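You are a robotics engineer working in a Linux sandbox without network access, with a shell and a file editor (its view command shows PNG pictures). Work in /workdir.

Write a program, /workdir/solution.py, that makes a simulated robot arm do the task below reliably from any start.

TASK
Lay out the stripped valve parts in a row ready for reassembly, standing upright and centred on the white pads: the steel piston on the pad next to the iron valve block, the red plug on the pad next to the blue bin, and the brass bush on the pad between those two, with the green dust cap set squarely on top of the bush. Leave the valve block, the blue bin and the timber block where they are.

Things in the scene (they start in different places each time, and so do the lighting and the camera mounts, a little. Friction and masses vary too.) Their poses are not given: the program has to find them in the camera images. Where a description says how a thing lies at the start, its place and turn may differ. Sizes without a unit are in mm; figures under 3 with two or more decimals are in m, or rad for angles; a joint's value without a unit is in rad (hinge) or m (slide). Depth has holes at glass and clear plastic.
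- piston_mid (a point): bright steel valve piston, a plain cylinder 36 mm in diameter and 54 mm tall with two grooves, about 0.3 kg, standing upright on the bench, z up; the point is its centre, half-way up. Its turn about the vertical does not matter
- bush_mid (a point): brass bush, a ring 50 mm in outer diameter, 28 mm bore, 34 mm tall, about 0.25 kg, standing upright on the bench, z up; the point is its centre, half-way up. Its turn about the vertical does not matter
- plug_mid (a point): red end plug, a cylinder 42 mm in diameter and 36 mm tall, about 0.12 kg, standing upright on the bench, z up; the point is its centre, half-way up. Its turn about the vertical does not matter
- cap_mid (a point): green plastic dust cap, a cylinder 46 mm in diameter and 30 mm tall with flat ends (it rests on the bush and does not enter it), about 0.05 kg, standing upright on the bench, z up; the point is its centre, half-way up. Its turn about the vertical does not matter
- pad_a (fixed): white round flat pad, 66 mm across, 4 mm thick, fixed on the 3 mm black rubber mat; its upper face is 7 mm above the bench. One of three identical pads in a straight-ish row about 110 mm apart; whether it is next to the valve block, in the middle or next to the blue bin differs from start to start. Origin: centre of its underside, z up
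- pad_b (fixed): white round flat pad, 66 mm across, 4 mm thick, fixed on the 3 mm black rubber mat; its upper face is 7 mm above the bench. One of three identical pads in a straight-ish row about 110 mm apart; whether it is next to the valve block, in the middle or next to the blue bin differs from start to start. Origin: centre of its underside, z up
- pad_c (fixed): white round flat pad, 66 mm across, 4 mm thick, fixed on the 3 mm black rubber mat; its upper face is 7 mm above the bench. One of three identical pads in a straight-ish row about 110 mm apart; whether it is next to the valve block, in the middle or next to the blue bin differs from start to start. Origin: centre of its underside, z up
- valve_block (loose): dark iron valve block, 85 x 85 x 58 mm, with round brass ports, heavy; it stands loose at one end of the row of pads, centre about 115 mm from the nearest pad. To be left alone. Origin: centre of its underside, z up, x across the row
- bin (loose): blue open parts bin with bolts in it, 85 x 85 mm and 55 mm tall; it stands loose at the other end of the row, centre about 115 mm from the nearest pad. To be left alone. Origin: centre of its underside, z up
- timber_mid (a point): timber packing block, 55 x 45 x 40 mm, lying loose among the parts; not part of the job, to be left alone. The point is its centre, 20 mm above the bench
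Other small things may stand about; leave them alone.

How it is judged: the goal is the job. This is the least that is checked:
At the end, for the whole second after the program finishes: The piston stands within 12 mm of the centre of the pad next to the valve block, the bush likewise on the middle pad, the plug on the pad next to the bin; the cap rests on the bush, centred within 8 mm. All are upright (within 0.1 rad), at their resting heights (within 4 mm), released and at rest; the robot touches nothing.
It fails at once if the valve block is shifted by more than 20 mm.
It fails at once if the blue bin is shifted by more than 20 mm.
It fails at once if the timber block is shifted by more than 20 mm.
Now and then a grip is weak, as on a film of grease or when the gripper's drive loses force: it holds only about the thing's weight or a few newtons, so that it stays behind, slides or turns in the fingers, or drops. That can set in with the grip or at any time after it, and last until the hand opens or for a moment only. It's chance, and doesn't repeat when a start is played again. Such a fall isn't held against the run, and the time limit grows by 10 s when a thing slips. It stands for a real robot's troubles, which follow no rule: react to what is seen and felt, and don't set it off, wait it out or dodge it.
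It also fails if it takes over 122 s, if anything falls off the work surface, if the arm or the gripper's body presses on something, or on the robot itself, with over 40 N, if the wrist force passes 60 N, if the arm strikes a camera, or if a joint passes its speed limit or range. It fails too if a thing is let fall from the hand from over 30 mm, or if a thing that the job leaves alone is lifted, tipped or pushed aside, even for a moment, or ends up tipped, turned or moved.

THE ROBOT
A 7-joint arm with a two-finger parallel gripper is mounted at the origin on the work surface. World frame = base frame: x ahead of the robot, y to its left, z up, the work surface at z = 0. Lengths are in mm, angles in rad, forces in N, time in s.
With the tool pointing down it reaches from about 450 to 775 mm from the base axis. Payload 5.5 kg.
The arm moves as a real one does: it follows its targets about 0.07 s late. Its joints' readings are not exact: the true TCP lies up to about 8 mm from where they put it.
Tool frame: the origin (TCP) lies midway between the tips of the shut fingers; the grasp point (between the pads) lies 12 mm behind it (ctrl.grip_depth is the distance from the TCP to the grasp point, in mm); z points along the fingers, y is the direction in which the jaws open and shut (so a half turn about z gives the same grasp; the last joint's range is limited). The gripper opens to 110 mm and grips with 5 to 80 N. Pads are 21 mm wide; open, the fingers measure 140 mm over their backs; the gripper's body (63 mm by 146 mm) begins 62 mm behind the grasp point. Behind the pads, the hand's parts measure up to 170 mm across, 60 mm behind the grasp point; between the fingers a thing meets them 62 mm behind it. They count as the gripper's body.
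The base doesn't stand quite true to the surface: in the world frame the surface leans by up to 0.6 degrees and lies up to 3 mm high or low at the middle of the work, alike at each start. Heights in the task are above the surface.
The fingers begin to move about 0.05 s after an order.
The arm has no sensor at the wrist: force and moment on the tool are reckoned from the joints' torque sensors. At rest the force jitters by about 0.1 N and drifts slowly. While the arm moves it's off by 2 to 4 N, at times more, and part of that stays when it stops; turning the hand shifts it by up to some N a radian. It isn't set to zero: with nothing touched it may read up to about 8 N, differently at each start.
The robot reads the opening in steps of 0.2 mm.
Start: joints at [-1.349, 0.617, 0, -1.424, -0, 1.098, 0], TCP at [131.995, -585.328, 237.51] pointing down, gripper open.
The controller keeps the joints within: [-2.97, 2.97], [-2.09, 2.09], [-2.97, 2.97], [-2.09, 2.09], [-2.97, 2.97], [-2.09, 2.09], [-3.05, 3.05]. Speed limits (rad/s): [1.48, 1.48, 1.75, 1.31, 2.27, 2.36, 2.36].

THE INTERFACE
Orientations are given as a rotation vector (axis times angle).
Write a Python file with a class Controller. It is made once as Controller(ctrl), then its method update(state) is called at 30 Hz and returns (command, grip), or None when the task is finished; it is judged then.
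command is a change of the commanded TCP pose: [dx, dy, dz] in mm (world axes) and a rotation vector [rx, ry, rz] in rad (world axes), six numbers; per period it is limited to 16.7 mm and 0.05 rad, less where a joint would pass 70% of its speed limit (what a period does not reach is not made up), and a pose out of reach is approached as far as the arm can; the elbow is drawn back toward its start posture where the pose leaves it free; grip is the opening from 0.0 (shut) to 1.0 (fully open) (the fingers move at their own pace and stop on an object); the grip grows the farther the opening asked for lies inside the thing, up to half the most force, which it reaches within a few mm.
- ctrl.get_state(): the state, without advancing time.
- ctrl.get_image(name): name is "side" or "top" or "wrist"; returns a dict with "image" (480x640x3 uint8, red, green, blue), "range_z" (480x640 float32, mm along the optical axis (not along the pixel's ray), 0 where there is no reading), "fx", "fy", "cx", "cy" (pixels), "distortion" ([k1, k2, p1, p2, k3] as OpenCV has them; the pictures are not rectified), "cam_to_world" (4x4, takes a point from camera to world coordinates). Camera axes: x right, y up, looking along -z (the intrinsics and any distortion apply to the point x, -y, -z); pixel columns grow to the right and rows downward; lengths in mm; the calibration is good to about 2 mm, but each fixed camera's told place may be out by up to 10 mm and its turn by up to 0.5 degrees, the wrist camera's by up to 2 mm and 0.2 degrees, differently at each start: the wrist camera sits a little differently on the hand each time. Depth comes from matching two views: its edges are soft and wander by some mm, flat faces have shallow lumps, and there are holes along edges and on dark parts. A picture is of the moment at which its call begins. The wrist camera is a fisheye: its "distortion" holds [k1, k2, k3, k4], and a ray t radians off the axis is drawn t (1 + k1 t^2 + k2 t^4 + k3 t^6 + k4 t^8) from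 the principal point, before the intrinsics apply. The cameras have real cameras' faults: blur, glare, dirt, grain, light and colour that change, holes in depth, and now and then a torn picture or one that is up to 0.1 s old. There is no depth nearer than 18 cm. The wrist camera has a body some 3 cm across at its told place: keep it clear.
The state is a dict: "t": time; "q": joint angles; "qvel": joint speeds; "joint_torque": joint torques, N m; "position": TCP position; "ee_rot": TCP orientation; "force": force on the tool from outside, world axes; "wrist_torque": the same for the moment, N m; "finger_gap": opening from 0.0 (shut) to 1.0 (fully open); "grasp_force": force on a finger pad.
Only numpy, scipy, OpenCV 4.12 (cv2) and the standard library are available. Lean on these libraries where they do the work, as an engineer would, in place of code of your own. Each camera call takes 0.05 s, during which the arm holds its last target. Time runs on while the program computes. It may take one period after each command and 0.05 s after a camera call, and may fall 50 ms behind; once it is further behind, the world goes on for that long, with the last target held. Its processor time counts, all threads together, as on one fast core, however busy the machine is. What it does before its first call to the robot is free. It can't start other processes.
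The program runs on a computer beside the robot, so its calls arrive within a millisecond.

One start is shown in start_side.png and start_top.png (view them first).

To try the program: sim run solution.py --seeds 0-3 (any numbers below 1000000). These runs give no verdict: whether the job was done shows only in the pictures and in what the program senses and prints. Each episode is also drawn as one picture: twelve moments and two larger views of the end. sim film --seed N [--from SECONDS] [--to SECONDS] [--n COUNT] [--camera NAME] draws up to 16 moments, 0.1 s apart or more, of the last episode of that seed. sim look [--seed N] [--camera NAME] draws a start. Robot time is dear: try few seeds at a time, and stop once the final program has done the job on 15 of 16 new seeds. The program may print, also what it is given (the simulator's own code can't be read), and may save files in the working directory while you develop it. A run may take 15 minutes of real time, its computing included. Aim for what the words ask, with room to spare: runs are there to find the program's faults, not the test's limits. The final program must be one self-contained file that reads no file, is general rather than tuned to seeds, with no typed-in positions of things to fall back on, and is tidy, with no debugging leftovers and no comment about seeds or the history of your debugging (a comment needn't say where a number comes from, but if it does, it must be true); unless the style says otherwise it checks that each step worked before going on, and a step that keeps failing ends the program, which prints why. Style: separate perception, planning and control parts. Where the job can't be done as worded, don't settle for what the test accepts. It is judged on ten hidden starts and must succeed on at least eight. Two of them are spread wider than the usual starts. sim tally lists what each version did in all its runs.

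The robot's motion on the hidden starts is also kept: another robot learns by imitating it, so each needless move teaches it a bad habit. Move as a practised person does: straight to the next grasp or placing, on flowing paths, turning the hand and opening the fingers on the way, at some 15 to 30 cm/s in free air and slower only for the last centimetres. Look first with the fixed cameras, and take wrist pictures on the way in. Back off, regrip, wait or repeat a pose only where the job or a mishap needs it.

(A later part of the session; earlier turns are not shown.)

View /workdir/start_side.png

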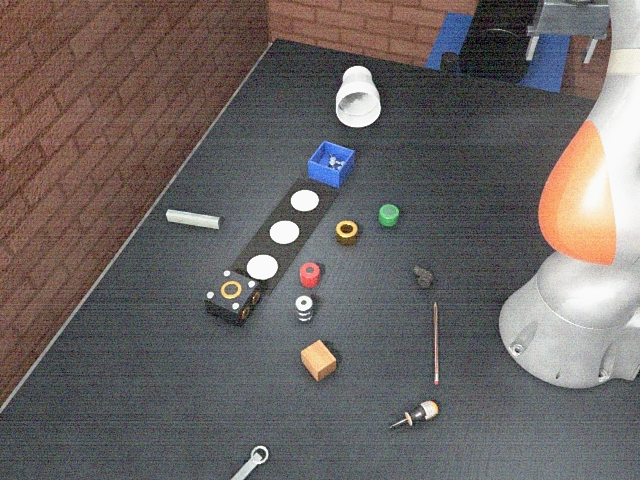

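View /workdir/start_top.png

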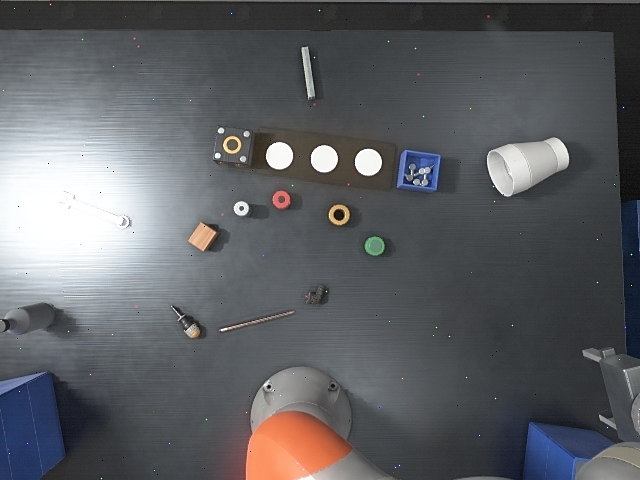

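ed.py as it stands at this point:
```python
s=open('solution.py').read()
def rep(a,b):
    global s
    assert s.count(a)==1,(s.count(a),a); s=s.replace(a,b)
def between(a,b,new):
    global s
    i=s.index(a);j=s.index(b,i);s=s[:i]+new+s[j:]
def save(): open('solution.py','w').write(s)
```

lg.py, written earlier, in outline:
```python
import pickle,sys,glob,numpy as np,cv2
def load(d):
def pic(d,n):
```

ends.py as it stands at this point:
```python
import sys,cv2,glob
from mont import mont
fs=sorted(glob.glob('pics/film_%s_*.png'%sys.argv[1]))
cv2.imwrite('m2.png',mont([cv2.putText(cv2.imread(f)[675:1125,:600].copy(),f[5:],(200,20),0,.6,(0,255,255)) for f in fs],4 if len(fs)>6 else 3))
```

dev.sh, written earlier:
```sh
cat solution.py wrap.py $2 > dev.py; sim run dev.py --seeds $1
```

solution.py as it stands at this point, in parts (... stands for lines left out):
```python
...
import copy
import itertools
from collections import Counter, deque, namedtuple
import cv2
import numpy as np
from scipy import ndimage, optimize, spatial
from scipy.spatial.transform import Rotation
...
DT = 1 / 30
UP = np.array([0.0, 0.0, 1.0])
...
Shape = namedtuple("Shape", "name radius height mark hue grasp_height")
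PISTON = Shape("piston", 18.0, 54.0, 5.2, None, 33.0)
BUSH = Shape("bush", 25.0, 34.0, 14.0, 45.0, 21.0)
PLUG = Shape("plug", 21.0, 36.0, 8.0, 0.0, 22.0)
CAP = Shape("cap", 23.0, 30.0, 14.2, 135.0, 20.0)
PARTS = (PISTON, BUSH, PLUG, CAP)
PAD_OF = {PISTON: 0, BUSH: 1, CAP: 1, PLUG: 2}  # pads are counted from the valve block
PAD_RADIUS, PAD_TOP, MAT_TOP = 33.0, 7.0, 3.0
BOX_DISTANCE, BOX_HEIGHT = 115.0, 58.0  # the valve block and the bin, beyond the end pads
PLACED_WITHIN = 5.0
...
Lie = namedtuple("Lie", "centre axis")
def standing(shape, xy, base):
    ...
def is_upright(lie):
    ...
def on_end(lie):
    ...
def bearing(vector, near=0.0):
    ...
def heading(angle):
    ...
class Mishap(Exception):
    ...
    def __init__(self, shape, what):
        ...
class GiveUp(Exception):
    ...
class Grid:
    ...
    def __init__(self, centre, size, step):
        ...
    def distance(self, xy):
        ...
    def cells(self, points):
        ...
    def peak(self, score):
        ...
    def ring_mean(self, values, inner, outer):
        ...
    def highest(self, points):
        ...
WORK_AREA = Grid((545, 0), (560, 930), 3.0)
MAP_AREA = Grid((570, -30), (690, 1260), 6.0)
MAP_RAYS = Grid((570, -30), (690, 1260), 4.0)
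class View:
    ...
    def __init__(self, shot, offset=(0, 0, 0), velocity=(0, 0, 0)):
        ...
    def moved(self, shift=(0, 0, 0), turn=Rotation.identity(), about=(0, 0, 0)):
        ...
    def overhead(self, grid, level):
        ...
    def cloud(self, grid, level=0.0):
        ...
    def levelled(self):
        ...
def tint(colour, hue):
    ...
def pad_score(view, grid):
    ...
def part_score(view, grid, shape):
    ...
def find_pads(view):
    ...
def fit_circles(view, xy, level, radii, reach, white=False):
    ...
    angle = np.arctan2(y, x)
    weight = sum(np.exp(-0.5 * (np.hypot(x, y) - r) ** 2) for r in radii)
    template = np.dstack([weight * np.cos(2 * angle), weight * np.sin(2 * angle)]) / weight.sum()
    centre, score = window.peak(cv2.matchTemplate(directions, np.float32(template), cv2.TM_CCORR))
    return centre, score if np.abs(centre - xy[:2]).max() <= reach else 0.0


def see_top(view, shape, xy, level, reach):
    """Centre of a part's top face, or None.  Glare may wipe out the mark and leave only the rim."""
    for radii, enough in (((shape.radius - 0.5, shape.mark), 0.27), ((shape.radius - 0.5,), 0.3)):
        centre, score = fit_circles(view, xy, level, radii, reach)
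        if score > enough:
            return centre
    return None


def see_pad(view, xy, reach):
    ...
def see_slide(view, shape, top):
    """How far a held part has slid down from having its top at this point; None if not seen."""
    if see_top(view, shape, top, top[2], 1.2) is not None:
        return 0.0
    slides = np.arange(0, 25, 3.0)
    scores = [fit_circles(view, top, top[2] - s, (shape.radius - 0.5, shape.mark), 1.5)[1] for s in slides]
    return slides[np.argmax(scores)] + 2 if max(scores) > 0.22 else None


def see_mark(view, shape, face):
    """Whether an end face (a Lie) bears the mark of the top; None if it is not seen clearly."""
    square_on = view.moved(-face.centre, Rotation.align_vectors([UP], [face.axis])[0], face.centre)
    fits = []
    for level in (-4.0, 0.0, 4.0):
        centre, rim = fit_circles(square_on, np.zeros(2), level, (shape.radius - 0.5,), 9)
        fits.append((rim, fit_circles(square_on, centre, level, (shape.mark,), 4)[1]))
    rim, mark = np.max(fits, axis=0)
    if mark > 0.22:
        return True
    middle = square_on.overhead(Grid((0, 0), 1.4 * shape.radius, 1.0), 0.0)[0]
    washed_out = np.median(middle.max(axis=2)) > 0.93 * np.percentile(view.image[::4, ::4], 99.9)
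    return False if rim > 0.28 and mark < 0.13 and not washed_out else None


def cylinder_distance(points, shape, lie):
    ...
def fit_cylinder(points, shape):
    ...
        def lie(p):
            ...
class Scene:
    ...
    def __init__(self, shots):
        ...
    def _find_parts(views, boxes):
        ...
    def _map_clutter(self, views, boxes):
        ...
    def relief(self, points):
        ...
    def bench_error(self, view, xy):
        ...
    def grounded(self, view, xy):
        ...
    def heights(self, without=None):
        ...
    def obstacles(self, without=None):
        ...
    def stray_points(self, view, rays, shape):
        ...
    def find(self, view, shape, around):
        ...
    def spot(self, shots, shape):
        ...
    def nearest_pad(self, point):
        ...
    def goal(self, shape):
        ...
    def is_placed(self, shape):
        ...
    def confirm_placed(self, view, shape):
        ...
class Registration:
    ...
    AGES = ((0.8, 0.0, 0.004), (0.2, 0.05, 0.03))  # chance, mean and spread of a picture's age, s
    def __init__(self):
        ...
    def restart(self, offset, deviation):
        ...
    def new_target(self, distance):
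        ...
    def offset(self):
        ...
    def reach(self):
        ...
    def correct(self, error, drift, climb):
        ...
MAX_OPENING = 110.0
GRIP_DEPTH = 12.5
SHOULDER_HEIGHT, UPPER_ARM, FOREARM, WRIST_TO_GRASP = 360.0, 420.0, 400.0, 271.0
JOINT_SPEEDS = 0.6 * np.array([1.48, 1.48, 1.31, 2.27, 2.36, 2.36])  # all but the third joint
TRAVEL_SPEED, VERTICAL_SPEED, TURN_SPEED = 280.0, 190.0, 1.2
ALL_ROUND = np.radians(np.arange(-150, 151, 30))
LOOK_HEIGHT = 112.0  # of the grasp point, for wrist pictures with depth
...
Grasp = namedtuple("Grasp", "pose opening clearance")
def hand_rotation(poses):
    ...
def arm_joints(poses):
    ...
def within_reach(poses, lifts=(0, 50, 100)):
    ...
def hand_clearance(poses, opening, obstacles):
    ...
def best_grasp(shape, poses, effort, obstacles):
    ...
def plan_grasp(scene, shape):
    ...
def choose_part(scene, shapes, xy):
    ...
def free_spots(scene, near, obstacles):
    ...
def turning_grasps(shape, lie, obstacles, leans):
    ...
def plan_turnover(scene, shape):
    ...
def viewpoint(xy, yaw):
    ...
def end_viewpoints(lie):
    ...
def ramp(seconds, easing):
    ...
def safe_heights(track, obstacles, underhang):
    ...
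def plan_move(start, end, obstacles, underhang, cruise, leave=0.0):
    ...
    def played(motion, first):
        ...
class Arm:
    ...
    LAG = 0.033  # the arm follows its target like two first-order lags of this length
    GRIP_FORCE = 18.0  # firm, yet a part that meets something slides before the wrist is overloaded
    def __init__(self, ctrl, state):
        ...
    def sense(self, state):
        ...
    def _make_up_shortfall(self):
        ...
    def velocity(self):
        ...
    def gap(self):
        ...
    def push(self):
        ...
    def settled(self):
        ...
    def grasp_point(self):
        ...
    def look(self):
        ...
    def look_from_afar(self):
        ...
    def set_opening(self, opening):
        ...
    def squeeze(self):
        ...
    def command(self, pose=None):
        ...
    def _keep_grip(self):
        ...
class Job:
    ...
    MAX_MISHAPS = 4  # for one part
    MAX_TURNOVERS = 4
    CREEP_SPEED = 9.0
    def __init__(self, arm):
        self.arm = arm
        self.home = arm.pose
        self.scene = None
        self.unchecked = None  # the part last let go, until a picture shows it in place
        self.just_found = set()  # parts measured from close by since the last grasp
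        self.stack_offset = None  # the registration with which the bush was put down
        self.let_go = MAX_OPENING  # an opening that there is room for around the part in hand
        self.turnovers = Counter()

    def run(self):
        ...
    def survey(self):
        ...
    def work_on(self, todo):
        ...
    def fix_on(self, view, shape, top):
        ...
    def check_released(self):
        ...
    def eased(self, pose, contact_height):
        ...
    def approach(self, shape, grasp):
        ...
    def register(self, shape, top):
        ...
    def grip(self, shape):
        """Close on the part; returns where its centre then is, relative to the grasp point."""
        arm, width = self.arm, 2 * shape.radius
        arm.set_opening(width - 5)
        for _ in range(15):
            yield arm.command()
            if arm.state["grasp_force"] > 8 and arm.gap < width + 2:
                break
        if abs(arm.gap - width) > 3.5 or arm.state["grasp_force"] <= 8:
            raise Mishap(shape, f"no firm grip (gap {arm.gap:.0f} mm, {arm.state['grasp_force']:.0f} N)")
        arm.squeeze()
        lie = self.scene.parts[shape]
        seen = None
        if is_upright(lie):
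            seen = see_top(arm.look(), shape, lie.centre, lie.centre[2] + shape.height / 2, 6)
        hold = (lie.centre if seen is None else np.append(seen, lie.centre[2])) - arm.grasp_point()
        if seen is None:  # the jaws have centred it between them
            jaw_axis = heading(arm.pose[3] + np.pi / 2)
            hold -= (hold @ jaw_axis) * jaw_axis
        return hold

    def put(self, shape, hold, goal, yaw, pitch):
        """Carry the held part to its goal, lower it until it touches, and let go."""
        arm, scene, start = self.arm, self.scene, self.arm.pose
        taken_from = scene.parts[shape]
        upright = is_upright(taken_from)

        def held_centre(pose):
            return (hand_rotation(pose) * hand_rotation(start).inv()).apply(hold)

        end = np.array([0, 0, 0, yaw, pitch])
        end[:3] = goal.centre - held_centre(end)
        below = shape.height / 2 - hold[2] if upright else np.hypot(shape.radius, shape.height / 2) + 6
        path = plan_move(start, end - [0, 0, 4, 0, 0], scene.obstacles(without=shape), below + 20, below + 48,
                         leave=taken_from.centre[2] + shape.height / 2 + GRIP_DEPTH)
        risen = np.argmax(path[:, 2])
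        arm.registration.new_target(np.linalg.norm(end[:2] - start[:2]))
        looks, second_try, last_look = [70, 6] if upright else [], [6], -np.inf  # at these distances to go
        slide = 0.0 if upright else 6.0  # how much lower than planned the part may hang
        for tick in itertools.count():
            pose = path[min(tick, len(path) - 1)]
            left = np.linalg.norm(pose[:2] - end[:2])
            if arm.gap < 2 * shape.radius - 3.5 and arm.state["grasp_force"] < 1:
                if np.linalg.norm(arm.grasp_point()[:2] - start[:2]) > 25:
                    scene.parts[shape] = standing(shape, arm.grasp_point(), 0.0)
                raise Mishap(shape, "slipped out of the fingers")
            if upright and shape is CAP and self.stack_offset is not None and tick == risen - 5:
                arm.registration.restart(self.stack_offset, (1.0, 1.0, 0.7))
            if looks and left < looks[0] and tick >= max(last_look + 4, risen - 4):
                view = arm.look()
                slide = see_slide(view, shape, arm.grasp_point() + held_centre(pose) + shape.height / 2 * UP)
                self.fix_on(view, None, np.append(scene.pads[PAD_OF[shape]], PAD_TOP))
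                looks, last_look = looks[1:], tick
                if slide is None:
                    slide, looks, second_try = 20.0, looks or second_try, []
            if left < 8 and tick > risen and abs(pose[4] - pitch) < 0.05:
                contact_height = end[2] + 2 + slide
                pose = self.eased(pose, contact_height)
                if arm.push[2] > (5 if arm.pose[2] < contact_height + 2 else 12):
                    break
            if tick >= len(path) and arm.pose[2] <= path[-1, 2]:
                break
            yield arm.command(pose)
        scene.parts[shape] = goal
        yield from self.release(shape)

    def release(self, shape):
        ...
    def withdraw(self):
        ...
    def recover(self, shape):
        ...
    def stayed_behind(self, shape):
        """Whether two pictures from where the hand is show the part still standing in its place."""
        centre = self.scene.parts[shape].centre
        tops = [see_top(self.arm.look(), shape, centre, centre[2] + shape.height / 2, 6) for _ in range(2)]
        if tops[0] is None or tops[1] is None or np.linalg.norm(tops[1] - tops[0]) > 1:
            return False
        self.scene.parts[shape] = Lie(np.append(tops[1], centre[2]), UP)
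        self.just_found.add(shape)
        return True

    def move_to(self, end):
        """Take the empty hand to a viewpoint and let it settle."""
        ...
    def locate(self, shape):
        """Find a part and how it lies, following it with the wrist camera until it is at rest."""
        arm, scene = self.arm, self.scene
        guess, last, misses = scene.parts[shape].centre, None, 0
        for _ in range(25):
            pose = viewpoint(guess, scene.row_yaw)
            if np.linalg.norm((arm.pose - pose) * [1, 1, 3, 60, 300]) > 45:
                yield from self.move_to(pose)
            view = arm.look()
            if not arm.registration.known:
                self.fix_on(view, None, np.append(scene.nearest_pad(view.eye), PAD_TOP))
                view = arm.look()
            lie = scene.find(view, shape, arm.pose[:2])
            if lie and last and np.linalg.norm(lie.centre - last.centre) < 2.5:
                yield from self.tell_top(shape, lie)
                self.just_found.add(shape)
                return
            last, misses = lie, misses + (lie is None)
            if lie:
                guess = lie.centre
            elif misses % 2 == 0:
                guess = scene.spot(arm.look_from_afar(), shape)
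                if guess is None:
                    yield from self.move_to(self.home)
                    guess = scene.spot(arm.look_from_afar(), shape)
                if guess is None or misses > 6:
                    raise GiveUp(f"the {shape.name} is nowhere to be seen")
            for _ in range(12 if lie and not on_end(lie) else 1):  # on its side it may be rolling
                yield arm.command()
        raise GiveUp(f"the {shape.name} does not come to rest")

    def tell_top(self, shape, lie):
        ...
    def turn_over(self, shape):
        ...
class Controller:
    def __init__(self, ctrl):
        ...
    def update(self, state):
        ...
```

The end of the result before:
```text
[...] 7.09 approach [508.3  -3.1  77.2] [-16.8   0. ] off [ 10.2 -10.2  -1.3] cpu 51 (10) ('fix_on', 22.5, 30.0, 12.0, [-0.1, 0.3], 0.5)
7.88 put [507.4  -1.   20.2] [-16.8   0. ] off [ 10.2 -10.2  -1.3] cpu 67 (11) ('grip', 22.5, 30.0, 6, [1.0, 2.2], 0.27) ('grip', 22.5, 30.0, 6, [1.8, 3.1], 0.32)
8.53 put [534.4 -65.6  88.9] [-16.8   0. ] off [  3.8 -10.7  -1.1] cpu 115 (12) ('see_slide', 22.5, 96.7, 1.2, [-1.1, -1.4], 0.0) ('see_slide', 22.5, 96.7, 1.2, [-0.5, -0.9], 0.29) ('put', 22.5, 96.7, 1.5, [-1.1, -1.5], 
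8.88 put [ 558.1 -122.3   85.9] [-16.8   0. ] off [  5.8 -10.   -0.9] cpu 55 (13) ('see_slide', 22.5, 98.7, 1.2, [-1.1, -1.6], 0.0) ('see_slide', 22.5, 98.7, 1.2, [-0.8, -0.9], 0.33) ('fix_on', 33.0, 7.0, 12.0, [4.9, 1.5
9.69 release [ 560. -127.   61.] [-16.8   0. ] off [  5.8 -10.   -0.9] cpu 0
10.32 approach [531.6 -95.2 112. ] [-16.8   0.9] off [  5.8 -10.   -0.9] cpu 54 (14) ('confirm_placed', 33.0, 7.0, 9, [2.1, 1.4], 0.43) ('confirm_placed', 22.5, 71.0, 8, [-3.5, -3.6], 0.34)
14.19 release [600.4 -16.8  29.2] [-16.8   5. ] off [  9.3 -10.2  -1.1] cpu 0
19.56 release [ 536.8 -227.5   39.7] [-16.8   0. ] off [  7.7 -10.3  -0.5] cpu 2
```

```bash
cd /workdir; cat > p4.py <<'EOF'
from ed import *
rep("""                self.fix_on(view, None, np.append(scene.pads[PAD_OF[shape]], PAD_TOP))
""","""                if shape is not CAP:
                    self.fix_on(view, None, np.append(scene.pads[PAD_OF[shape]], PAD_TOP))
""")
rep("""            if upright and shape is CAP and self.stack_offset is not None and tick == risen - 5:
""","""            if upright and shape is CAP and tick == risen - 3:  # the cap hides the bush from the camera
""")
rep("""        looks, second_try, last_look = [70, 6] if upright else [], [6], -np.inf  # at these distances to go
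""","""        looks = [] if not upright else [6] if shape is CAP else [70, 6]  # at these distances to go
        second_try, last_look = [6], -np.inf
""")
rep("# the registration with which the bush was put down","# the registration with which the bush was put down or last found")
rep("""            view = arm.look()
            if not arm.registration.known:
                self.fix_on(view, None, np.append(scene.nearest_pad(view.eye), PAD_TOP))
                view = arm.look()
            lie = scene.find(view, shape, arm.pose[:2])
""","""                pad = scene.nearest_pad(pose)
                if not arm.registration.known or np.linalg.norm(pad - pose[:2]) < 20:
                    arm.registration.new_target(0.0)
                    self.fix_on(arm.look(), None, np.append(pad, PAD_TOP))
            lie = scene.find(arm.look(), shape, arm.pose[:2])
""")
rep("""                self.just_found.add(shape)
                return
            last,""","""                self.just_found.add(shape)
                if shape is BUSH:
                    self.stack_offset = arm.registration.offset
                return
            last,""")
between("        lie = self.scene.parts[shape]\n        seen = None","    def put(",'''        lie, jaw_axis = self.scene.parts[shape], heading(arm.pose[3] + np.pi / 2)
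        hold = lie.centre - arm.grasp_point()
        if is_upright(lie):
            level = lie.centre[2] + shape.height / 2
            xy, score = fit_circles(arm.look(), lie.centre, level, face_radii(shape), 6)
            if score > 0.36:
                hold[:2] += xy - lie.centre[:2]
                self.jaw_middle = hold @ jaw_axis
        return hold + (self.jaw_middle - hold @ jaw_axis) * jaw_axis

''')
rep("        self.turnovers = Counter()\n","        self.jaw_middle = 0.0  # where along the jaw axis the wrist camera shows a held part\n        self.turnovers = Counter()\n")
rep("def see_top(","def face_radii(shape):\n    \"\"\"The circles that show on a part's top: its chamfered rim and its mark.\"\"\"\n    return shape.radius - 0.5, shape.mark\n\n\ndef see_top(")
rep("(((shape.radius - 0.5, shape.mark), 0.27), ((shape.radius - 0.5,), 0.3))","((face_radii(shape), 0.27), (face_radii(shape)[:1], 0.3))")
between("    if see_top(view, shape, top, top[2], 1.2)","def see_mark",'''    if fit_circles(view, top, top[2], face_radii(shape), 1.8)[1] > 0.2:
        return 0.0
    slides = np.arange(2, 25, 4.0)
    scores = [fit_circles(view, top, top[2] - s, face_radii(shape), 2.0)[1] for s in slides]
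    return slides[np.argmax(scores)] + 3 if max(scores) > 0.2 else None


''')
rep("level, (shape.radius - 0.5,), 9)","level, face_radii(shape)[:1], 9)")
save()
EOF
python3 p4.py; awk 'length>120' solution.py; python3 -m pyflakes solution.py 2>/dev/null; sed -n '/^class Job/,$p' solution.py
```

```text
class Job:
    """The steps of the job, as generators that yield one command a period."""

    MAX_MISHAPS = 4  # for one part
    MAX_TURNOVERS = 4
    CREEP_SPEED = 9.0

    def __init__(self, arm):
        self.arm = arm
        self.home = arm.pose
        self.scene = None
        self.unchecked = None  # the part last let go, until a picture shows it in place
        self.just_found = set()  # parts measured from close by since the last grasp
        self.stack_offset = None  # the registration with which the bush was put down or last found
        self.let_go = MAX_OPENING  # an opening that there is room for around the part in hand
        self.jaw_middle = 0.0  # where along the jaw axis the wrist camera shows a held part
        self.turnovers = Counter()

    def run(self):
        yield from self.survey()
        mishaps = Counter()
        while True:
            try:
                todo = [shape for shape in PARTS if not self.scene.is_placed(shape)]
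                if not todo:
                    yield from self.withdraw()
                    return
                yield from self.work_on(todo)
            except Mishap as mishap:
                print(f"{self.arm.state['t']:.1f} s: {mishap}")
                mishaps[mishap.shape] += 1
                if mishaps[mishap.shape] > self.MAX_MISHAPS:
                    raise GiveUp(f"too many mishaps, the last with the {mishap}") from None
                yield from self.recover(mishap.shape)

    def survey(self):
        for tries_left in range(4, -1, -1):
            try:
                self.scene = Scene(self.arm.look_from_afar())
                return
            except GiveUp:
                if not tries_left:
                    raise
            yield self.arm.command()

    def work_on(self, todo):
        """Stand a fallen part up, or else take the next part to its place."""
        scene = self.scene
        for shape in todo:
            if not is_upright(scene.parts[shape]):
                yield from self.turn_over(shape)
                return
        ready = [shape for shape in todo if shape is not CAP or BUSH not in todo]
        shape, grasp = choose_part(scene, ready, self.arm.pose[:2])
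        yield from self.approach(shape, grasp)
        hold = yield from self.grip(shape)
        yield from self.put(shape, hold, scene.goal(shape), scene.row_yaw, grasp.pose[4])
        self.unchecked = shape
        if shape is BUSH:
            self.stack_offset = self.arm.registration.offset

    def fix_on(self, view, shape, top):
        """Correct the registration from a part's top (shape None: a pad) expected at this point."""
        registration = self.arm.registration
        level = self.scene.bench_error(view, top) or 0.0
        view = view.moved(-level * UP)
        reach = registration.reach
        xy = see_pad(view, top, reach) if shape is None else see_top(view, shape, top, top[2], reach)
        if xy is None:
            return False
        climb = view.velocity[2]
        drift = view.velocity + climb * (top - view.eye) / (view.eye[2] - top[2])
        registration.correct(np.append(xy - top[:2], level), drift, climb)
        return True

    def check_released(self):
        """See, while leaving it, that the part last let go stands where it should."""
        shape, self.unchecked = self.unchecked, None
        if not any(self.scene.confirm_placed(self.arm.look(), shape) for _ in range(3)):
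            raise Mishap(shape, "is not seen standing where it was put")

    def eased(self, pose, contact_height):
        """The pose, held back so that the hand only creeps where it might touch down."""
        speed = self.CREEP_SPEED + 6 * max(self.arm.pose[2] - contact_height, 0)
        return np.array([*pose[:2], max(pose[2], self.arm.pose[2] - speed * DT), *pose[3:]])

    def approach(self, shape, grasp):
        """Bring the open hand around a part, steering by wrist pictures on the way in."""
        arm, scene, start = self.arm, self.scene, self.arm.pose
        lie = scene.parts[shape]
        top = lie.centre + shape.height / 2 * UP
        fixed = shape in self.just_found
        self.just_found.clear()
        path = plan_move(start, grasp.pose, scene.obstacles(), GRIP_DEPTH + 10, 0 if fixed else LOOK_HEIGHT)
        risen = np.argmax(path[:, 2])
        registered = arm.registration.known
        arm.registration.new_target(np.linalg.norm(grasp.pose[:2] - start[:2]))
        looks, last_look = [22, 3] if is_upright(lie) else [], -np.inf
        for tick in itertools.count():
            pose = path[min(tick, len(path) - 1)]
            left = np.linalg.norm(pose[:2] - grasp.pose[:2])
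            if pose[2] > start[2] + 45 or tick >= risen:
                arm.set_opening(grasp.opening)
            if self.unchecked and (pose[2] > start[2] + 60 or tick >= risen):
                self.check_released()
            elif not registered and left < 120:
                registered = True
                self.register(shape, top)
            elif looks and left < looks[0] and tick >= max(last_look + 3, risen - 6):
                fixed |= self.fix_on(arm.look(), shape, top)
                looks, last_look = looks[1:], tick
            if left < 8 and tick >= risen and pose[2] < top[2] + GRIP_DEPTH + 14:
                fixed = fixed or any(self.fix_on(arm.look(), shape, top) for _ in range(2))
                if not fixed:
                    raise Mishap(shape, "is not seen where it was expected")
                while not arm.settled:
                    yield arm.command()
            if np.linalg.norm(arm.push) > 20:
                raise Mishap(shape, "the hand met something on the way in")
            if not is_upright(lie) and left < 8 and tick > risen:
                pose = self.eased(pose, grasp.pose[2] + 2)  # a leaning hand passes close to the bench
                if arm.push[2] > 8 and pose[2] < grasp.pose[2] + 5:
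                    yield arm.command(arm.pose + [0, 0, 2, 0, 0])
                    break
            yield arm.command(pose)
            if tick >= len(path) - 1 and pose[2] <= path[-1, 2]:
                break
        self.let_go = grasp.opening

    def register(self, shape, top):
        """The first registration: from the part, or from a pad if the part is not yet in view."""
        view = self.arm.look()
        pad = self.scene.nearest_pad(view.eye)
        if not self.fix_on(view, shape, top) and self.fix_on(view, None, np.append(pad, PAD_TOP)):
            self.arm.registration.new_target(np.linalg.norm(pad - top[:2]))

    def grip(self, shape):
        """Close on the part; returns where its centre then is, relative to the grasp point."""
        arm, width = self.arm, 2 * shape.radius
        arm.set_opening(width - 5)
        for _ in range(15):
            yield arm.command()
            if arm.state["grasp_force"] > 8 and arm.gap < width + 2:
                break
        if abs(arm.gap - width) > 3.5 or arm.state["grasp_force"] <= 8:
            raise Mishap(shape, f"no firm grip (gap {arm.gap:.0f} mm, {arm.state['grasp_force']:.0f} N)")
        arm.squeeze()
        lie, jaw_axis = self.scene.parts[shape], heading(arm.pose[3] + np.pi / 2)
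        hold = lie.centre - arm.grasp_point()
        if is_upright(lie):
            level = lie.centre[2] + shape.height / 2
            xy, score = fit_circles(arm.look(), lie.centre, level, face_radii(shape), 6)
            if score > 0.36:
                hold[:2] += xy - lie.centre[:2]
                self.jaw_middle = hold @ jaw_axis
        return hold + (self.jaw_middle - hold @ jaw_axis) * jaw_axis

    def put(self, shape, hold, goal, yaw, pitch):
        """Carry the held part to its goal, lower it until it touches, and let go."""
        arm, scene, start = self.arm, self.scene, self.arm.pose
        taken_from = scene.parts[shape]
        upright = is_upright(taken_from)

        def held_centre(pose):
            return (hand_rotation(pose) * hand_rotation(start).inv()).apply(hold)

        end = np.array([0, 0, 0, yaw, pitch])
        end[:3] = goal.centre - held_centre(end)
        below = shape.height / 2 - hold[2] if upright else np.hypot(shape.radius, shape.height / 2) + 6
        path = plan_move(start, end - [0, 0, 4, 0, 0], scene.obstacles(without=shape), below + 20, below + 48,
                         leave=taken_from.centre[2] + shape.height / 2 + GRIP_DEPTH)
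        risen = np.argmax(path[:, 2])
        arm.registration.new_target(np.linalg.norm(end[:2] - start[:2]))
        looks = [] if not upright else [6] if shape is CAP else [70, 6]  # at these distances to go
        second_try, last_look = [6], -np.inf
        slide = 0.0 if upright else 6.0  # how much lower than planned the part may hang
        for tick in itertools.count():
            pose = path[min(tick, len(path) - 1)]
            left = np.linalg.norm(pose[:2] - end[:2])
            if arm.gap < 2 * shape.radius - 3.5 and arm.state["grasp_force"] < 1:
                if np.linalg.norm(arm.grasp_point()[:2] - start[:2]) > 25:
                    scene.parts[shape] = standing(shape, arm.grasp_point(), 0.0)
                raise Mishap(shape, "slipped out of the fingers")
            if upright and shape is CAP and tick == risen - 3:  # the cap hides the bush from the camera
                arm.registration.restart(self.stack_offset, (1.0, 1.0, 0.7))
            if looks and left < looks[0] and tick >= max(last_look + 4, risen - 4):
                view = arm.look()
                slide = see_slide(view, shape, arm.grasp_point() + held_centre(pose) + shape.height / 2 * UP)
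                if shape is not CAP:
                    self.fix_on(view, None, np.append(scene.pads[PAD_OF[shape]], PAD_TOP))
                looks, last_look = looks[1:], tick
                if slide is None:
                    slide, looks, second_try = 20.0, looks or second_try, []
            if left < 8 and tick > risen and abs(pose[4] - pitch) < 0.05:
                contact_height = end[2] + 2 + slide
                pose = self.eased(pose, contact_height)
                if arm.push[2] > (5 if arm.pose[2] < contact_height + 2 else 12):
                    break
            if tick >= len(path) and arm.pose[2] <= path[-1, 2]:
                break
            yield arm.command(pose)
        scene.parts[shape] = goal
        yield from self.release(shape)

    def release(self, shape):
        arm = self.arm
        self.let_go = 2 * shape.radius + 18
        arm.set_opening(self.let_go)
        yield arm.command(arm.pose + [0, 0, 0.6, 0, 0])
        for _ in range(30):
            if arm.gap > 2 * shape.radius + 4:
                return
            yield arm.command()
        raise GiveUp("the fingers do not open")

    def withdraw(self):
        """Rise clear of the last part and see that it stands."""
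        if self.unchecked:
            start = self.arm.pose
            lift = np.array([0, 0, max(LOOK_HEIGHT - start[2], 65), 0, 0])
            for share in ramp(lift[2] / VERTICAL_SPEED, 0.35):
                yield self.arm.command(start + share * lift)
            self.check_released()

    # ---- after a mishap

    def recover(self, shape):
        """Stop, and find the part again, with those that it may have knocked."""
        arm, scene = self.arm, self.scene
        arm.set_opening(self.let_go)
        self.unchecked = None
        glide = arm.step * [1, 1, arm.step[2] > 0, 1, 1]
        for share in (0.8, 0.6, 0.4, 0.2, 0.0, 0.0):
            yield arm.command(arm.pose + share * glide)
        before = scene.parts[shape]
        if is_upright(before) and not scene.is_placed(shape) and self.stayed_behind(shape):
            return
        yield from self.locate(shape)
        places = (before.centre[:2], scene.parts[shape].centre[:2])
        for other in PARTS:
            covered = other is BUSH and scene.parts[CAP].centre[2] > BUSH.height
            near = min(np.linalg.norm(scene.parts[other].centre[:2] - xy) for xy in places) < 70
            if other is not shape and near and not covered:
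                yield from self.locate(other)

    def stayed_behind(self, shape):
        """Whether two pictures from where the hand is show the part still standing in its place."""
        centre = self.scene.parts[shape].centre
        tops = [see_top(self.arm.look(), shape, centre, centre[2] + shape.height / 2, 6) for _ in range(2)]
        if tops[0] is None or tops[1] is None or np.linalg.norm(tops[1] - tops[0]) > 1:
            return False
        self.scene.parts[shape] = Lie(np.append(tops[1], centre[2]), UP)
        self.just_found.add(shape)
        return True

    def move_to(self, end):
        """Take the empty hand to a viewpoint and let it settle."""
        for pose in plan_move(self.arm.pose, end, self.scene.obstacles(), GRIP_DEPTH + 15, end[2]):
            if pose[2] > LOOK_HEIGHT - 10:
                self.arm.set_opening(MAX_OPENING)
            yield self.arm.command(pose)
        for _ in range(4):
            yield self.arm.command()

    def locate(self, shape):
        """Find a part and how it lies, following it with the wrist camera until it is at rest."""
        arm, scene = self.arm, self.scene
        guess, last, misses = scene.parts[shape].centre, None, 0
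        for _ in range(25):
            pose = viewpoint(guess, scene.row_yaw)
            if np.linalg.norm((arm.pose - pose) * [1, 1, 3, 60, 300]) > 45:
                yield from self.move_to(pose)
                pad = scene.nearest_pad(pose)
                if not arm.registration.known or np.linalg.norm(pad - pose[:2]) < 20:
                    arm.registration.new_target(0.0)
                    self.fix_on(arm.look(), None, np.append(pad, PAD_TOP))
            lie = scene.find(arm.look(), shape, arm.pose[:2])
            if lie and last and np.linalg.norm(lie.centre - last.centre) < 2.5:
                yield from self.tell_top(shape, lie)
                self.just_found.add(shape)
                if shape is BUSH:
                    self.stack_offset = arm.registration.offset
                return
            last, misses = lie, misses + (lie is None)
            if lie:
                guess = lie.centre
            elif misses % 2 == 0:
                guess = scene.spot(arm.look_from_afar(), shape)
                if guess is None:
                    yield from self.move_to(self.home)
                    guess = scene.spot(arm.look_from_afar(), shape)
                if guess is None or misses > 6:
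                    raise GiveUp(f"the {shape.name} is nowhere to be seen")
            for _ in range(12 if lie and not on_end(lie) else 1):  # on its side it may be rolling
                yield arm.command()
        raise GiveUp(f"the {shape.name} does not come to rest")

    def tell_top(self, shape, lie):
        """Record how a part lies, with the mark on its top telling which way round it is."""
        if not on_end(lie) and lie.axis @ lie.centre < 0:
            lie = Lie(lie.centre, -lie.axis)
        self.scene.parts[shape] = lie
        if shape is BUSH:  # its ends look alike
            return
        for end, pose in [(UP, None)] if on_end(lie) else end_viewpoints(lie):
            if pose is not None:
                yield from self.move_to(pose)
            view = self.scene.grounded(self.arm.look(), lie.centre)
            marked = see_mark(view, shape, Lie(lie.centre + end * shape.height / 2, end))
            if marked is not None:
                self.scene.parts[shape] = Lie(lie.centre, end if marked else -end)
                return

    def turn_over(self, shape):
        self.turnovers[shape] += 1
        if self.turnovers[shape] > self.MAX_TURNOVERS:
            raise GiveUp(f"the {shape.name} will not stand upright")
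        grasp, end, lie = plan_turnover(self.scene, shape)
        self.just_found.add(shape)
        yield from self.approach(shape, grasp)
        hold = yield from self.grip(shape)
        yield from self.put(shape, hold, lie, *end[3:])
        yield from self.locate(shape)


class Controller:
    def __init__(self, ctrl):
        self.ctrl = ctrl
        self.arm = self.steps = None

    def update(self, state):
        if self.arm is None:
            self.arm = Arm(self.ctrl, state)
            self.steps = Job(self.arm).run()
        self.arm.sense(state)
        try:
            return next(self.steps, None)
        except GiveUp as reason:
            print(f"Stopped: {reason}")
            return None
```

```bash
cd /workdir; cat > slip.py <<'E'

# harness: slacken the fingers once for each part, at a random moment of the carry
import random as _rn
_B2 = Controller
class Controller(_B2):
    n = 0; plan = None; done = 0; was = False
    def update(s, st):
        r = super().update(st)
        if r is None: return r
        sq = s.arm.squeezing
        if sq and not s.was:
            w = round(s.arm.gap/2); s.seen = getattr(s, 'seen', set()); s.n = 0
            key = min(PARTS, key=lambda p: abs(2*p.radius-s.arm.gap)).name
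            s.plan = None if key in s.seen else (_rn.choice([3, 14, 22, 28, 34, 40, 46]), _rn.choice([1, 1, 2, 30, 30]), key); s.seen.add(key); s.g0 = s.arm.gap
        s.was = sq; s.n += 1
        if sq and s.plan and s.plan[0] <= s.n < s.plan[0]+s.plan[1]:
            if s.n == s.plan[0]: print('%.1f INJECT' % st['t'], s.plan, s.arm.pose[:3].round())
            if s.n < s.plan[0]+7: return r[0], (s.g0+0.7)/110
        return r
_find = Scene.find
def find(self, view, shape, around):
    r = _find(self, view, shape, around); print('   find', shape.name, r and (r.centre.round(1).tolist(), r.axis.round(2).tolist())); return r
Scene.find = find
_ss = see_slide
def see_slide(*a):
    r = _ss(*a)
    if r != 0: print('   slide', r)
    return r
E
rm -rf logs/*; sh dev.sh 30-33 slip.py
```

```text
seed 30: stopped at 8.55 s: the force at the wrist passed 60 N (8.55 s)
  peaks (forces smoothed over 0.04 s; joint_speed as a share of its limit): {'wrist_N': 70.45, 'joint_speed': 0.56}
  printed:
    logs/1799219639217_13539
    4.5 INJECT (40, 2, 'bush') [614.  24.  82.]
    8.2 INJECT (28, 30, 'plug') [643. -66.  68.]
seed 31: ran (26.6 s)
  peaks (forces smoothed over 0.04 s; joint_speed as a share of its limit): {'wrist_N': 25.04, 'joint_speed': 0.54}
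  printed:
    logs/1799219638448_13540
    4.3 INJECT (40, 1, 'piston') [552. -97.  97.]
    9.6 INJECT (46, 2, 'plug') [633. 129.  70.]
       slide 17.0
    13.7 INJECT (28, 30, 'bush') [572. 111.  69.]
       slide None
    14.1 s: bush: slipped out of the fingers
       find bush ([556.9, 109.2, 17.0], [0.0, 0.0, 1.0])
       find bush ([556.2, 109.4, 17.0], [0.0, 0.0, 1.0])
    24.2 INJECT (46, 2, 'cap') [652.  51.  88.]
seed 32: ran (70.11 s, 0.11 s of it while the program computed)
  peaks (forces smoothed over 0.04 s; joint_speed as a share of its limit): {'wrist_N': 14.3, 'joint_speed': 0.58}
  printed:
    logs/1799219638043_13542
    4.5 INJECT (40, 30, 'piston') [575.   5.  97.]
    4.9 s: piston: slipped out of the fingers
       find piston ([620.0, -18.3, 20.4], [0.9, 0.43, 0.0])
       find piston ([620.0, -18.3, 20.1], [-0.91, -0.42, 0.0])
       find piston ([516.7, -87.6, 27.0], [0.0, 0.0, 1.0])
       find piston ([516.6, -87.6, 27.0], [0.0, 0.0, 1.0])
       find piston ([517.6, -161.7, 17.3], [0.75, 0.67, 0.0])
       find piston ([517.5, -161.2, 17.2], [0.75, 0.66, 0.0])
       find piston ([517.5, -165.3, 27.0], [0.0, 0.0, 1.0])
       find piston ([517.5, -165.3, 27.0], [0.0, 0.0, 1.0])
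    53.4 INJECT (3, 30, 'plug') [518.   3.  25.]
    53.8 s: plug: slipped out of the fingers
    60.8 INJECT (14, 1, 'bush') [407. 190.  76.]
    66.2 INJECT (14, 1, 'cap') [498. 136.  81.]
seed 33: ran (54.08 s, 0.06 s of it while the program computed)
  peaks (forces smoothed over 0.04 s; joint_speed as a share of its limit): {'wrist_N': 41.62, 'joint_speed': 0.58}
  printed:
    logs/1799219638199_13541
    4.5 INJECT (34, 1, 'bush') [ 643. -107.   47.]
    9.1 INJECT (46, 30, 'plug') [669.  -1.  51.]
    13.6 INJECT (46, 30, 'piston') [ 587. -183.   81.]
       slide None
    14.0 s: piston: slipped out of the fingers
       find piston ([558.6, -164.6, 17.7], [0.78, -0.63, 0.0])
       find piston ([487.2, -247.3, 17.2], [0.75, -0.67, 0.0])
       find piston ([466.9, -269.3, 17.0], [-0.75, 0.66, 0.0])
       find piston ([467.0, -269.5, 17.0], [-0.76, 0.65, 0.0])
       find piston ([469.2, -268.9, 16.9], [-0.88, -0.48, 0.0])
       find piston ([469.8, -268.6, 16.9], [0.87, 0.49, 0.0])
       find piston ([471.0, -272.4, 27.0], [0.0, 0.0, 1.0])
       find piston ([471.0, -272.4, 27.0], [0.0, 0.0, 1.0])
       slide 9.0
       slide 9.0
    50.2 INJECT (34, 2, 'cap') [533.  52.  93.]
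       slide 5.0
seed 30 drawn, picture: /workdir/pics/film_33_30.png
seed 31 drawn, picture: /workdir/pics/film_33_31.png
seed 32 drawn, picture: /workdir/pics/film_33_32.png
seed 33 drawn, picture: /workdir/pics/film_33_33.png
4 run
```

```bash
cd /workdir; python3 - <<'E'
from lg import *
for k,a,b in (('13539',7.9,9),('13541',8.9,9.9),('13541',4.4,5.2)):
  L=load(glob.glob('logs/*_'+k)[0]);print(k)
  for l in L:
    if a<l['st']['t']<b:print('%.2f'%l['st']['t'],l['step'],l['st']['position'],l['pose'][2].round(1),'%.1f %.1f'%(l['st']['finger_gap']*110,l['st']['grasp_force']),l['st']['force'],l['r'] and round(l['r'][1]*110,1),l['ev'][1:3])
E
python3 lg.py logs/*_13542 | awk '$1>4 && $1<52' | cut -c1-100| head -60; python3 ends.py 33
```

View /workdir/m2.png

```text
13539
7.98 put [587.4 -68.5  54.2] 69.9 41.6 18.4 [-2.6 -2.4  1.7] 41.1 []
8.02 put [590.3 -68.5  54. ] 69.9 41.6 18.3 [-6.6 -2.2  0.3] 41.1 []
8.05 put [595.6 -68.6  54. ] 69.9 41.6 18.3 [-2.8 -3.8 -0. ] 41.1 []
8.08 put [602.  -68.7  54.2] 69.9 41.6 18.2 [-3.1 -3.4  3. ] 41.1 []
8.12 put [608.7 -68.8  54.3] 69.9 41.6 18.2 [-1.1 -4.2  2.1] 41.1 []
8.15 put [615.4 -68.8  54.4] 69.9 41.6 18.1 [ 0.1 -5.4  2. ] 41.1 []
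8.18 put [622.  -68.9  54.4] 69.8 41.6 18.1 [ 0.5 -3.9  2.6] 41.1 []
8.22 put [628.3 -68.9  54.4] 69.4 41.6 18.1 [-0.3 -4.3  1.3] 41.1 []
8.25 put [634.3 -68.9  54.3] 68.5 41.6 18.1 [ 0.1 -4.8 -0.7] 41.1 []
8.28 put [639.9 -68.9  54.1] 66.9 41.6 18.1 [ 0.1 -3.8  2.1] 41.1 []
8.32 put [645.  -69.   53.6] 64.6 41.7 3.1 [ 0.5 -3.   3.4] 41.0 []
8.35 put [649.5 -69.   52.6] 61.4 42.0 0.0 [ 1.8 -3.5  4.9] 36.0 [('fit', 'see_slide', 20.5, 82.1, 1.8, [1.5, 0.5], 0.46), ('fit', 'fix_on', 33.0, 7.0, 12.0, [1.4, 0.5], 0.38)]
8.43 put [655.5 -68.9  49.2] 57.4 42.2 0.0 [ 0.1 -3.9  3.4] 36.2 []
8.47 put [657.  -69.   47.7] 52.7 42.2 0.0 [-1.5 -3.3  4.9] 36.2 []
8.50 put [658.9 -69.   44.9] 48.1 42.2 0.0 [-0.  -3.8  4.6] 36.2 []
8.53 release [660.5 -69.   41.1] 48.7 42.2 10.7 [-0.1 -2.7 18.4] 60.0 []
13541
8.96 put [663.7 -10.   77. ] 81.3 41.6 18.0 [-4.9  0.2  0.7] 41.1 []
8.99 put [665.2 -10.   74.7] 75.4 41.6 18.0 [-2.6 -1.7  4.8] 41.1 []
9.03 put [667.3  -9.9  70.9] 69.2 41.6 18.0 [ 0.5 -2.2  3.2] 41.1 []
9.06 put [669.1  -9.7  65.8] 62.9 41.6 18.0 [ 1.  -2.   2.3] 41.1 []
9.09 put [670.3  -9.7  59.9] 56.6 41.6 18.0 [ 0.5 -1.1  2.3] 41.1 []
9.12 put [671.1  -9.6  53.6] 51.2 41.6 18.0 [ 1.7 -1.3  0.6] 41.1 []
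9.16 put [671.4  -9.6  47.3] 46.8 41.6 18.0 [ 0.7 -0.9  0.2] 41.1 []
9.19 put [671.5  -9.6  41.3] 43.4 41.7 2.4 [ 0.2 -1.2 -1.3] 41.0 []
9.22 put [671.4  -9.6  36.1] 40.6 42.0 0.0 [-1.1 -0.2 -0.4] 36.0 []
9.26 put [671.4  -9.6  31.9] 38.4 42.2 7.1 [-0.2  4.8  5.9] 41.0 []
9.29 put [671.4  -9.6  28.5] 36.6 42.2 0.0 [ 0.9  0.4 -0.7] 36.2 []
9.32 put [671.4  -9.6  25.8] 35.2 42.2 0.0 [-0.2 -2.2  0.5] 36.2 []
9.36 put [671.4  -9.6  23.6] 34.1 42.2 0.0 [-0.5 -1.  -0. ] 36.2 []
9.39 put [671.4  -9.6  21.9] 33.1 42.2 0.0 [-0.5 -1.   0.1] 36.2 []
9.43 release [671.5  -9.6  20.6] 33.7 41.3 40.4 [-8.5 -0.3 49.7] 60.0 []
9.46 release [671.8  -9.6  20.4] 33.7 41.3 40.1 [-12.1  -1.5  56.2] 60.0 []
9.49 release [672.1  -9.6  20.4] 33.7 42.8 0.0 [ 4.  -1.7  1.5] 60.0 []
9.53 approach [671.8  -9.6  19.8] 33.9 49.9 0.0 [ 0.5 -1.5  1.6] 60.0 []
9.56 approach [671.7  -9.6  19.5] 34.7 55.0 0.0 [ 0.7 -1.6  1.8] 60.0 []
9.59 approach [671.6  -9.6  19.5] 36.3 57.5 0.0 [ 1.  -1.8  1.7] 60.0 []
9.62 approach [671.5  -9.6  19.8] 38.9 58.8 0.0 [ 0.6 -1.9  1.3] 60.0 []
9.66 approach [671.4  -9.6  20.7] 42.6 59.4 0.0 [-0.1 -1.7  0.2] 60.0 []
9.69 approach [671.4  -9.6  22.6] 47.3 59.7 0.0 [-1.3 -1.3 -0.7] 60.0 []
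9.72 approach [671.3  -9.6  25.4] 52.9 59.9 0.0 [-1.9 -0.9 -1.4] 60.0 []
9.76 approach [671.3  -9.6  29.2] 59.1 59.9 0.0 [ 1.5 -1.1 -2.5] 60.0 []
9.79 approach [671.2  -9.6  34. ] 65.4 59.9 0.0 [-1.6 -0.3 -1.6] 60.0 []
9.82 approach [671.1  -9.6  39.6] 71.7 60.0 0.0 [-1.6 -0.8 -0.6] 60.0 []
9.86 approach [670.7  -9.7  45.8] 78.1 60.0 0.0 [ 0.6 -0.1  1.6] 60.0 []
9.89 approach [669.9  -9.8  52.1] 84.4 60.0 0.0 [ 2.2 -1.1  1.8] 58.0 []
13541
4.42 put [ 638.9 -117.6   48.6] 56.4 50.0 18.1 [-3.3 -1.1  2.2] 49.5 []
4.46 put [ 640.2 -117.1   47.1] 51.8 50.0 18.1 [-1.5 -3.3  3.2] 49.5 []
4.49 put [ 641.9 -116.3   44.3] 47.1 50.0 18.1 [-1.4  0.1  3.3] 49.5 []
4.53 put [ 643.4 -115.4   40.5] 43.4 50.0 18.1 [ 1.8 -1.   2.6] 49.5 []
4.56 put [ 644.4 -114.8   36.1] 40.4 50.2 9.4 [ 0.8 -1.5  0.3] 49.5 []
4.59 put [ 644.9 -114.4   31.8] 38.0 50.2 11.2 [-0.  -0.3 -1.3] 49.5 []
4.62 put [ 645.  -114.3   28.1] 36.1 50.0 16.6 [-0.6  0.  -1.9] 49.4 []
4.66 put [ 645.  -114.2   25.1] 34.6 50.0 18.8 [-0.  -1.7 -0.7] 49.5 []
4.69 put [ 644.9 -114.3   22.7] 33.4 49.9 19.6 [-0.3 -0.2 -0.9] 49.5 []
4.72 put [ 645.  -114.3   20.8] 32.4 49.9 19.8 [-0.2 -0.5 -1.5] 49.5 []
4.76 put [ 645.  -114.3   19.3] 31.6 49.9 19.8 [-0.4 -1.6 -0.8] 49.5 []
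4.79 put [ 645.  -114.3   18.2] 31.0 49.9 19.6 [ 0.1 -2.1 -0.6] 49.5 []
4.83 put [ 645.1 -114.3   17.2] 30.5 49.9 19.4 [-0.1 -1.4 -0.5] 49.5 []
4.86 put [ 645.1 -114.4   16.5] 30.1 49.9 19.2 [ 0.3 -1.9  0.1] 49.5 []
4.89 put [ 645.1 -114.4   15.9] 29.8 49.9 19.1 [-0.5 -2.1  0.1] 49.5 []
4.92 put [ 645.1 -114.4   15.5] 29.5 49.9 18.9 [-1.3 -2.1  0. ] 49.5 []
4.96 put [ 645.1 -114.4   15.1] 29.2 50.0 18.8 [-0.9 -1.4 -0. ] 49.5 []
4.99 put [ 645.1 -114.4   14.8] 28.9 50.0 18.7 [-1.4 -0.4  0.2] 49.5 []
5.03 put [ 645.2 -114.3   14.5] 28.6 50.0 18.6 [-1.1 -0.3  0. ] 49.5 []
5.06 put [ 645.2 -114.3   14.2] 28.3 50.0 18.5 [-1.2 -0.4  0.8] 49.5 []
5.09 put [ 645.2 -114.3   13.9] 28.0 50.0 18.4 [-1.1 -0.5  0.8] 49.5 []
5.12 put [ 645.2 -114.3   13.6] 27.7 50.0 18.3 [-1.1 -0.7  0.7] 49.5 []
5.16 put [ 645.2 -114.4   13.3] 27.4 50.0 18.4 [-1.5 -0.4  3.6] 49.5 []
5.19 release [ 645.2 -114.4   13.1] 28.0 50.0 18.3 [-4.3  0.  15.2] 68.0 []
4.51 put [575.    4.9  97. ] [-1.2  5. ] off [ -1.4 -21.2  -2.2] cpu 46 (6, 'wrist') ('see_slide', 1
4.89 recover [621.9  45.8  88.5] [-1.2  5. ] off [ -1.4 -21.2  -2.2] cpu 0
5.09 move_to [625.2  48.7  88.7] [-1.2  5. ] off [ -1.4 -21.2  -2.2] cpu 57 (7, 'wrist') ('stayed_be
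6.16 locate [613.8  39.  137. ] [-1.2  0. ] off [ -1.5 -21.8  -1.9] cpu 119 (9, 'wrist') ('fix_on', 
6.66 move_to [613.8  38.9 137. ] [-1.2  0. ] off [ -1.5 -21.8  -1.9] cpu 0
7.59 move_to [620.  -18.3 137. ] [-1.2  0. ] off [ -1.5 -21.8  -1.9] cpu 112 (11, 'wrist')
9.47 approach [660.8   0.4 111.8] [24.6 25.8] off [ -1.5 -21.8  -1.9] cpu 53 (12, 'wrist') ('tell_to
10.86 grip [625.4 -15.8  23.1] [24.6 38. ] off [ -1.5 -21.8  -1.9] cpu 0
11.03 put [625.4 -15.8  23.3] [24.6 38. ] off [ -1.5 -21.8  -1.9] cpu 6
17.96 release [514.8 -91.7  29.6] [ 80.3 -52. ] off [ -1.5 -21.8  -1.9] cpu 0
18.06 move_to [514.8 -91.7  29.8] [ 80.3 -52. ] off [ -1.5 -21.8  -1.9] cpu 3
22.06 locate [515.  -88.3 137. ] [-1.2  0. ] off [ -1.5 -21.8  -1.9] cpu 146 (13, 'wrist') ('find', 
22.14 approach [515.  -88.3 136.9] [-1.2  0. ] off [ -1.5 -21.8  -1.9] cpu 252 (14, 'wrist') ('find'
24.14 grip [516.6 -87.6  33. ] [-9.6 38. ] off [ -1.5 -21.8  -1.9] cpu 0
24.31 put [516.6 -87.6  33.2] [-9.6 38. ] off [ -1.5 -21.8  -1.9] cpu 3
31.48 release [ 512.5 -162.    14.5] [ 43. -52.] off [ -1.5 -21.8  -1.9] cpu 0
31.57 move_to [ 512.5 -162.    14.7] [ 43. -52.] off [ -1.5 -21.8  -1.9] cpu 2
35.31 locate [ 516.6 -157.6  137. ] [-1.2 -0. ] off [ -1.5 -21.8  -1.9] cpu 109 (16, 'wrist')
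35.76 move_to [ 516.6 -157.6  136.9] [-1.2  0. ] off [ -1.5 -21.8  -1.9] cpu 120 (17, 'wrist')
37.14 approach [ 551.3 -131.7  111.8] [41.  25.8] off [ -1.5 -21.8  -1.9] cpu 86 (18, 'wrist') ('tel
38.56 grip [ 522.  -157.2   20.2] [41. 38.] off [ -1.5 -21.8  -1.9] cpu 0
38.73 put [ 522.  -157.2   20.4] [41. 38.] off [ -1.5 -21.8  -1.9] cpu 3
43.66 release [ 515.5 -163.5   29.5] [ 42.7 -52. ] off [ -1.5 -21.8  -1.9] cpu 0
43.76 move_to [ 515.5 -163.5   29.7] [ 42.7 -52. ] off [ -1.5 -21.8  -1.9] cpu 4
47.46 locate [ 517.5 -161.2  137. ] [-1.2  0. ] off [ -1.5 -21.8  -1.9] cpu 128 (19, 'wrist') ('find
47.54 approach [ 517.5 -161.2  136.8] [-1.2  0. ] off [ -1.5 -21.8  -1.7] cpu 203 (20, 'wrist') ('fi
47.83 approach [ 517.5 -162.4  128.2] [-1.2  0. ] off [ -1.5 -21.7  -1.7] cpu 42 (23, 'wrist') ('fix
48.88 grip [ 517.5 -165.3   33. ] [-1.2  0. ] off [ -1.5 -21.7  -1.7] cpu 0
49.04 put [ 517.5 -165.3   33.2] [-1.2  0. ] off [ -1.5 -21.7  -1.7] cpu 46 (24, 'wrist') ('work_on'
50.12 put [609.8 -11.2  81. ] [-1.2  0. ] off [ -1.7 -22.3  -1.6] cpu 54 (25, 'wrist') ('see_slide',
50.48 put [623.8  45.   72.5] [-1.2  0. ] off [ -0.7 -21.8  -1.5] cpu 46 (26, 'wrist') ('see_slide',
51.33 release [624.5  48.3  40. ] [-1.2  0. ] off [ -0.7 -21.8  -1.5] cpu 1
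51.42 approach [624.5  48.3  40.2] [-1.2  0. ] off [ -0.7 -21.8  -1.5] cpu 9
51.86 approach [614.2  43.9 101.4] [-1.2  0. ] off [ -0.7 -21.8  -1.5] cpu 51 (27, 'wrist') ('confir
```

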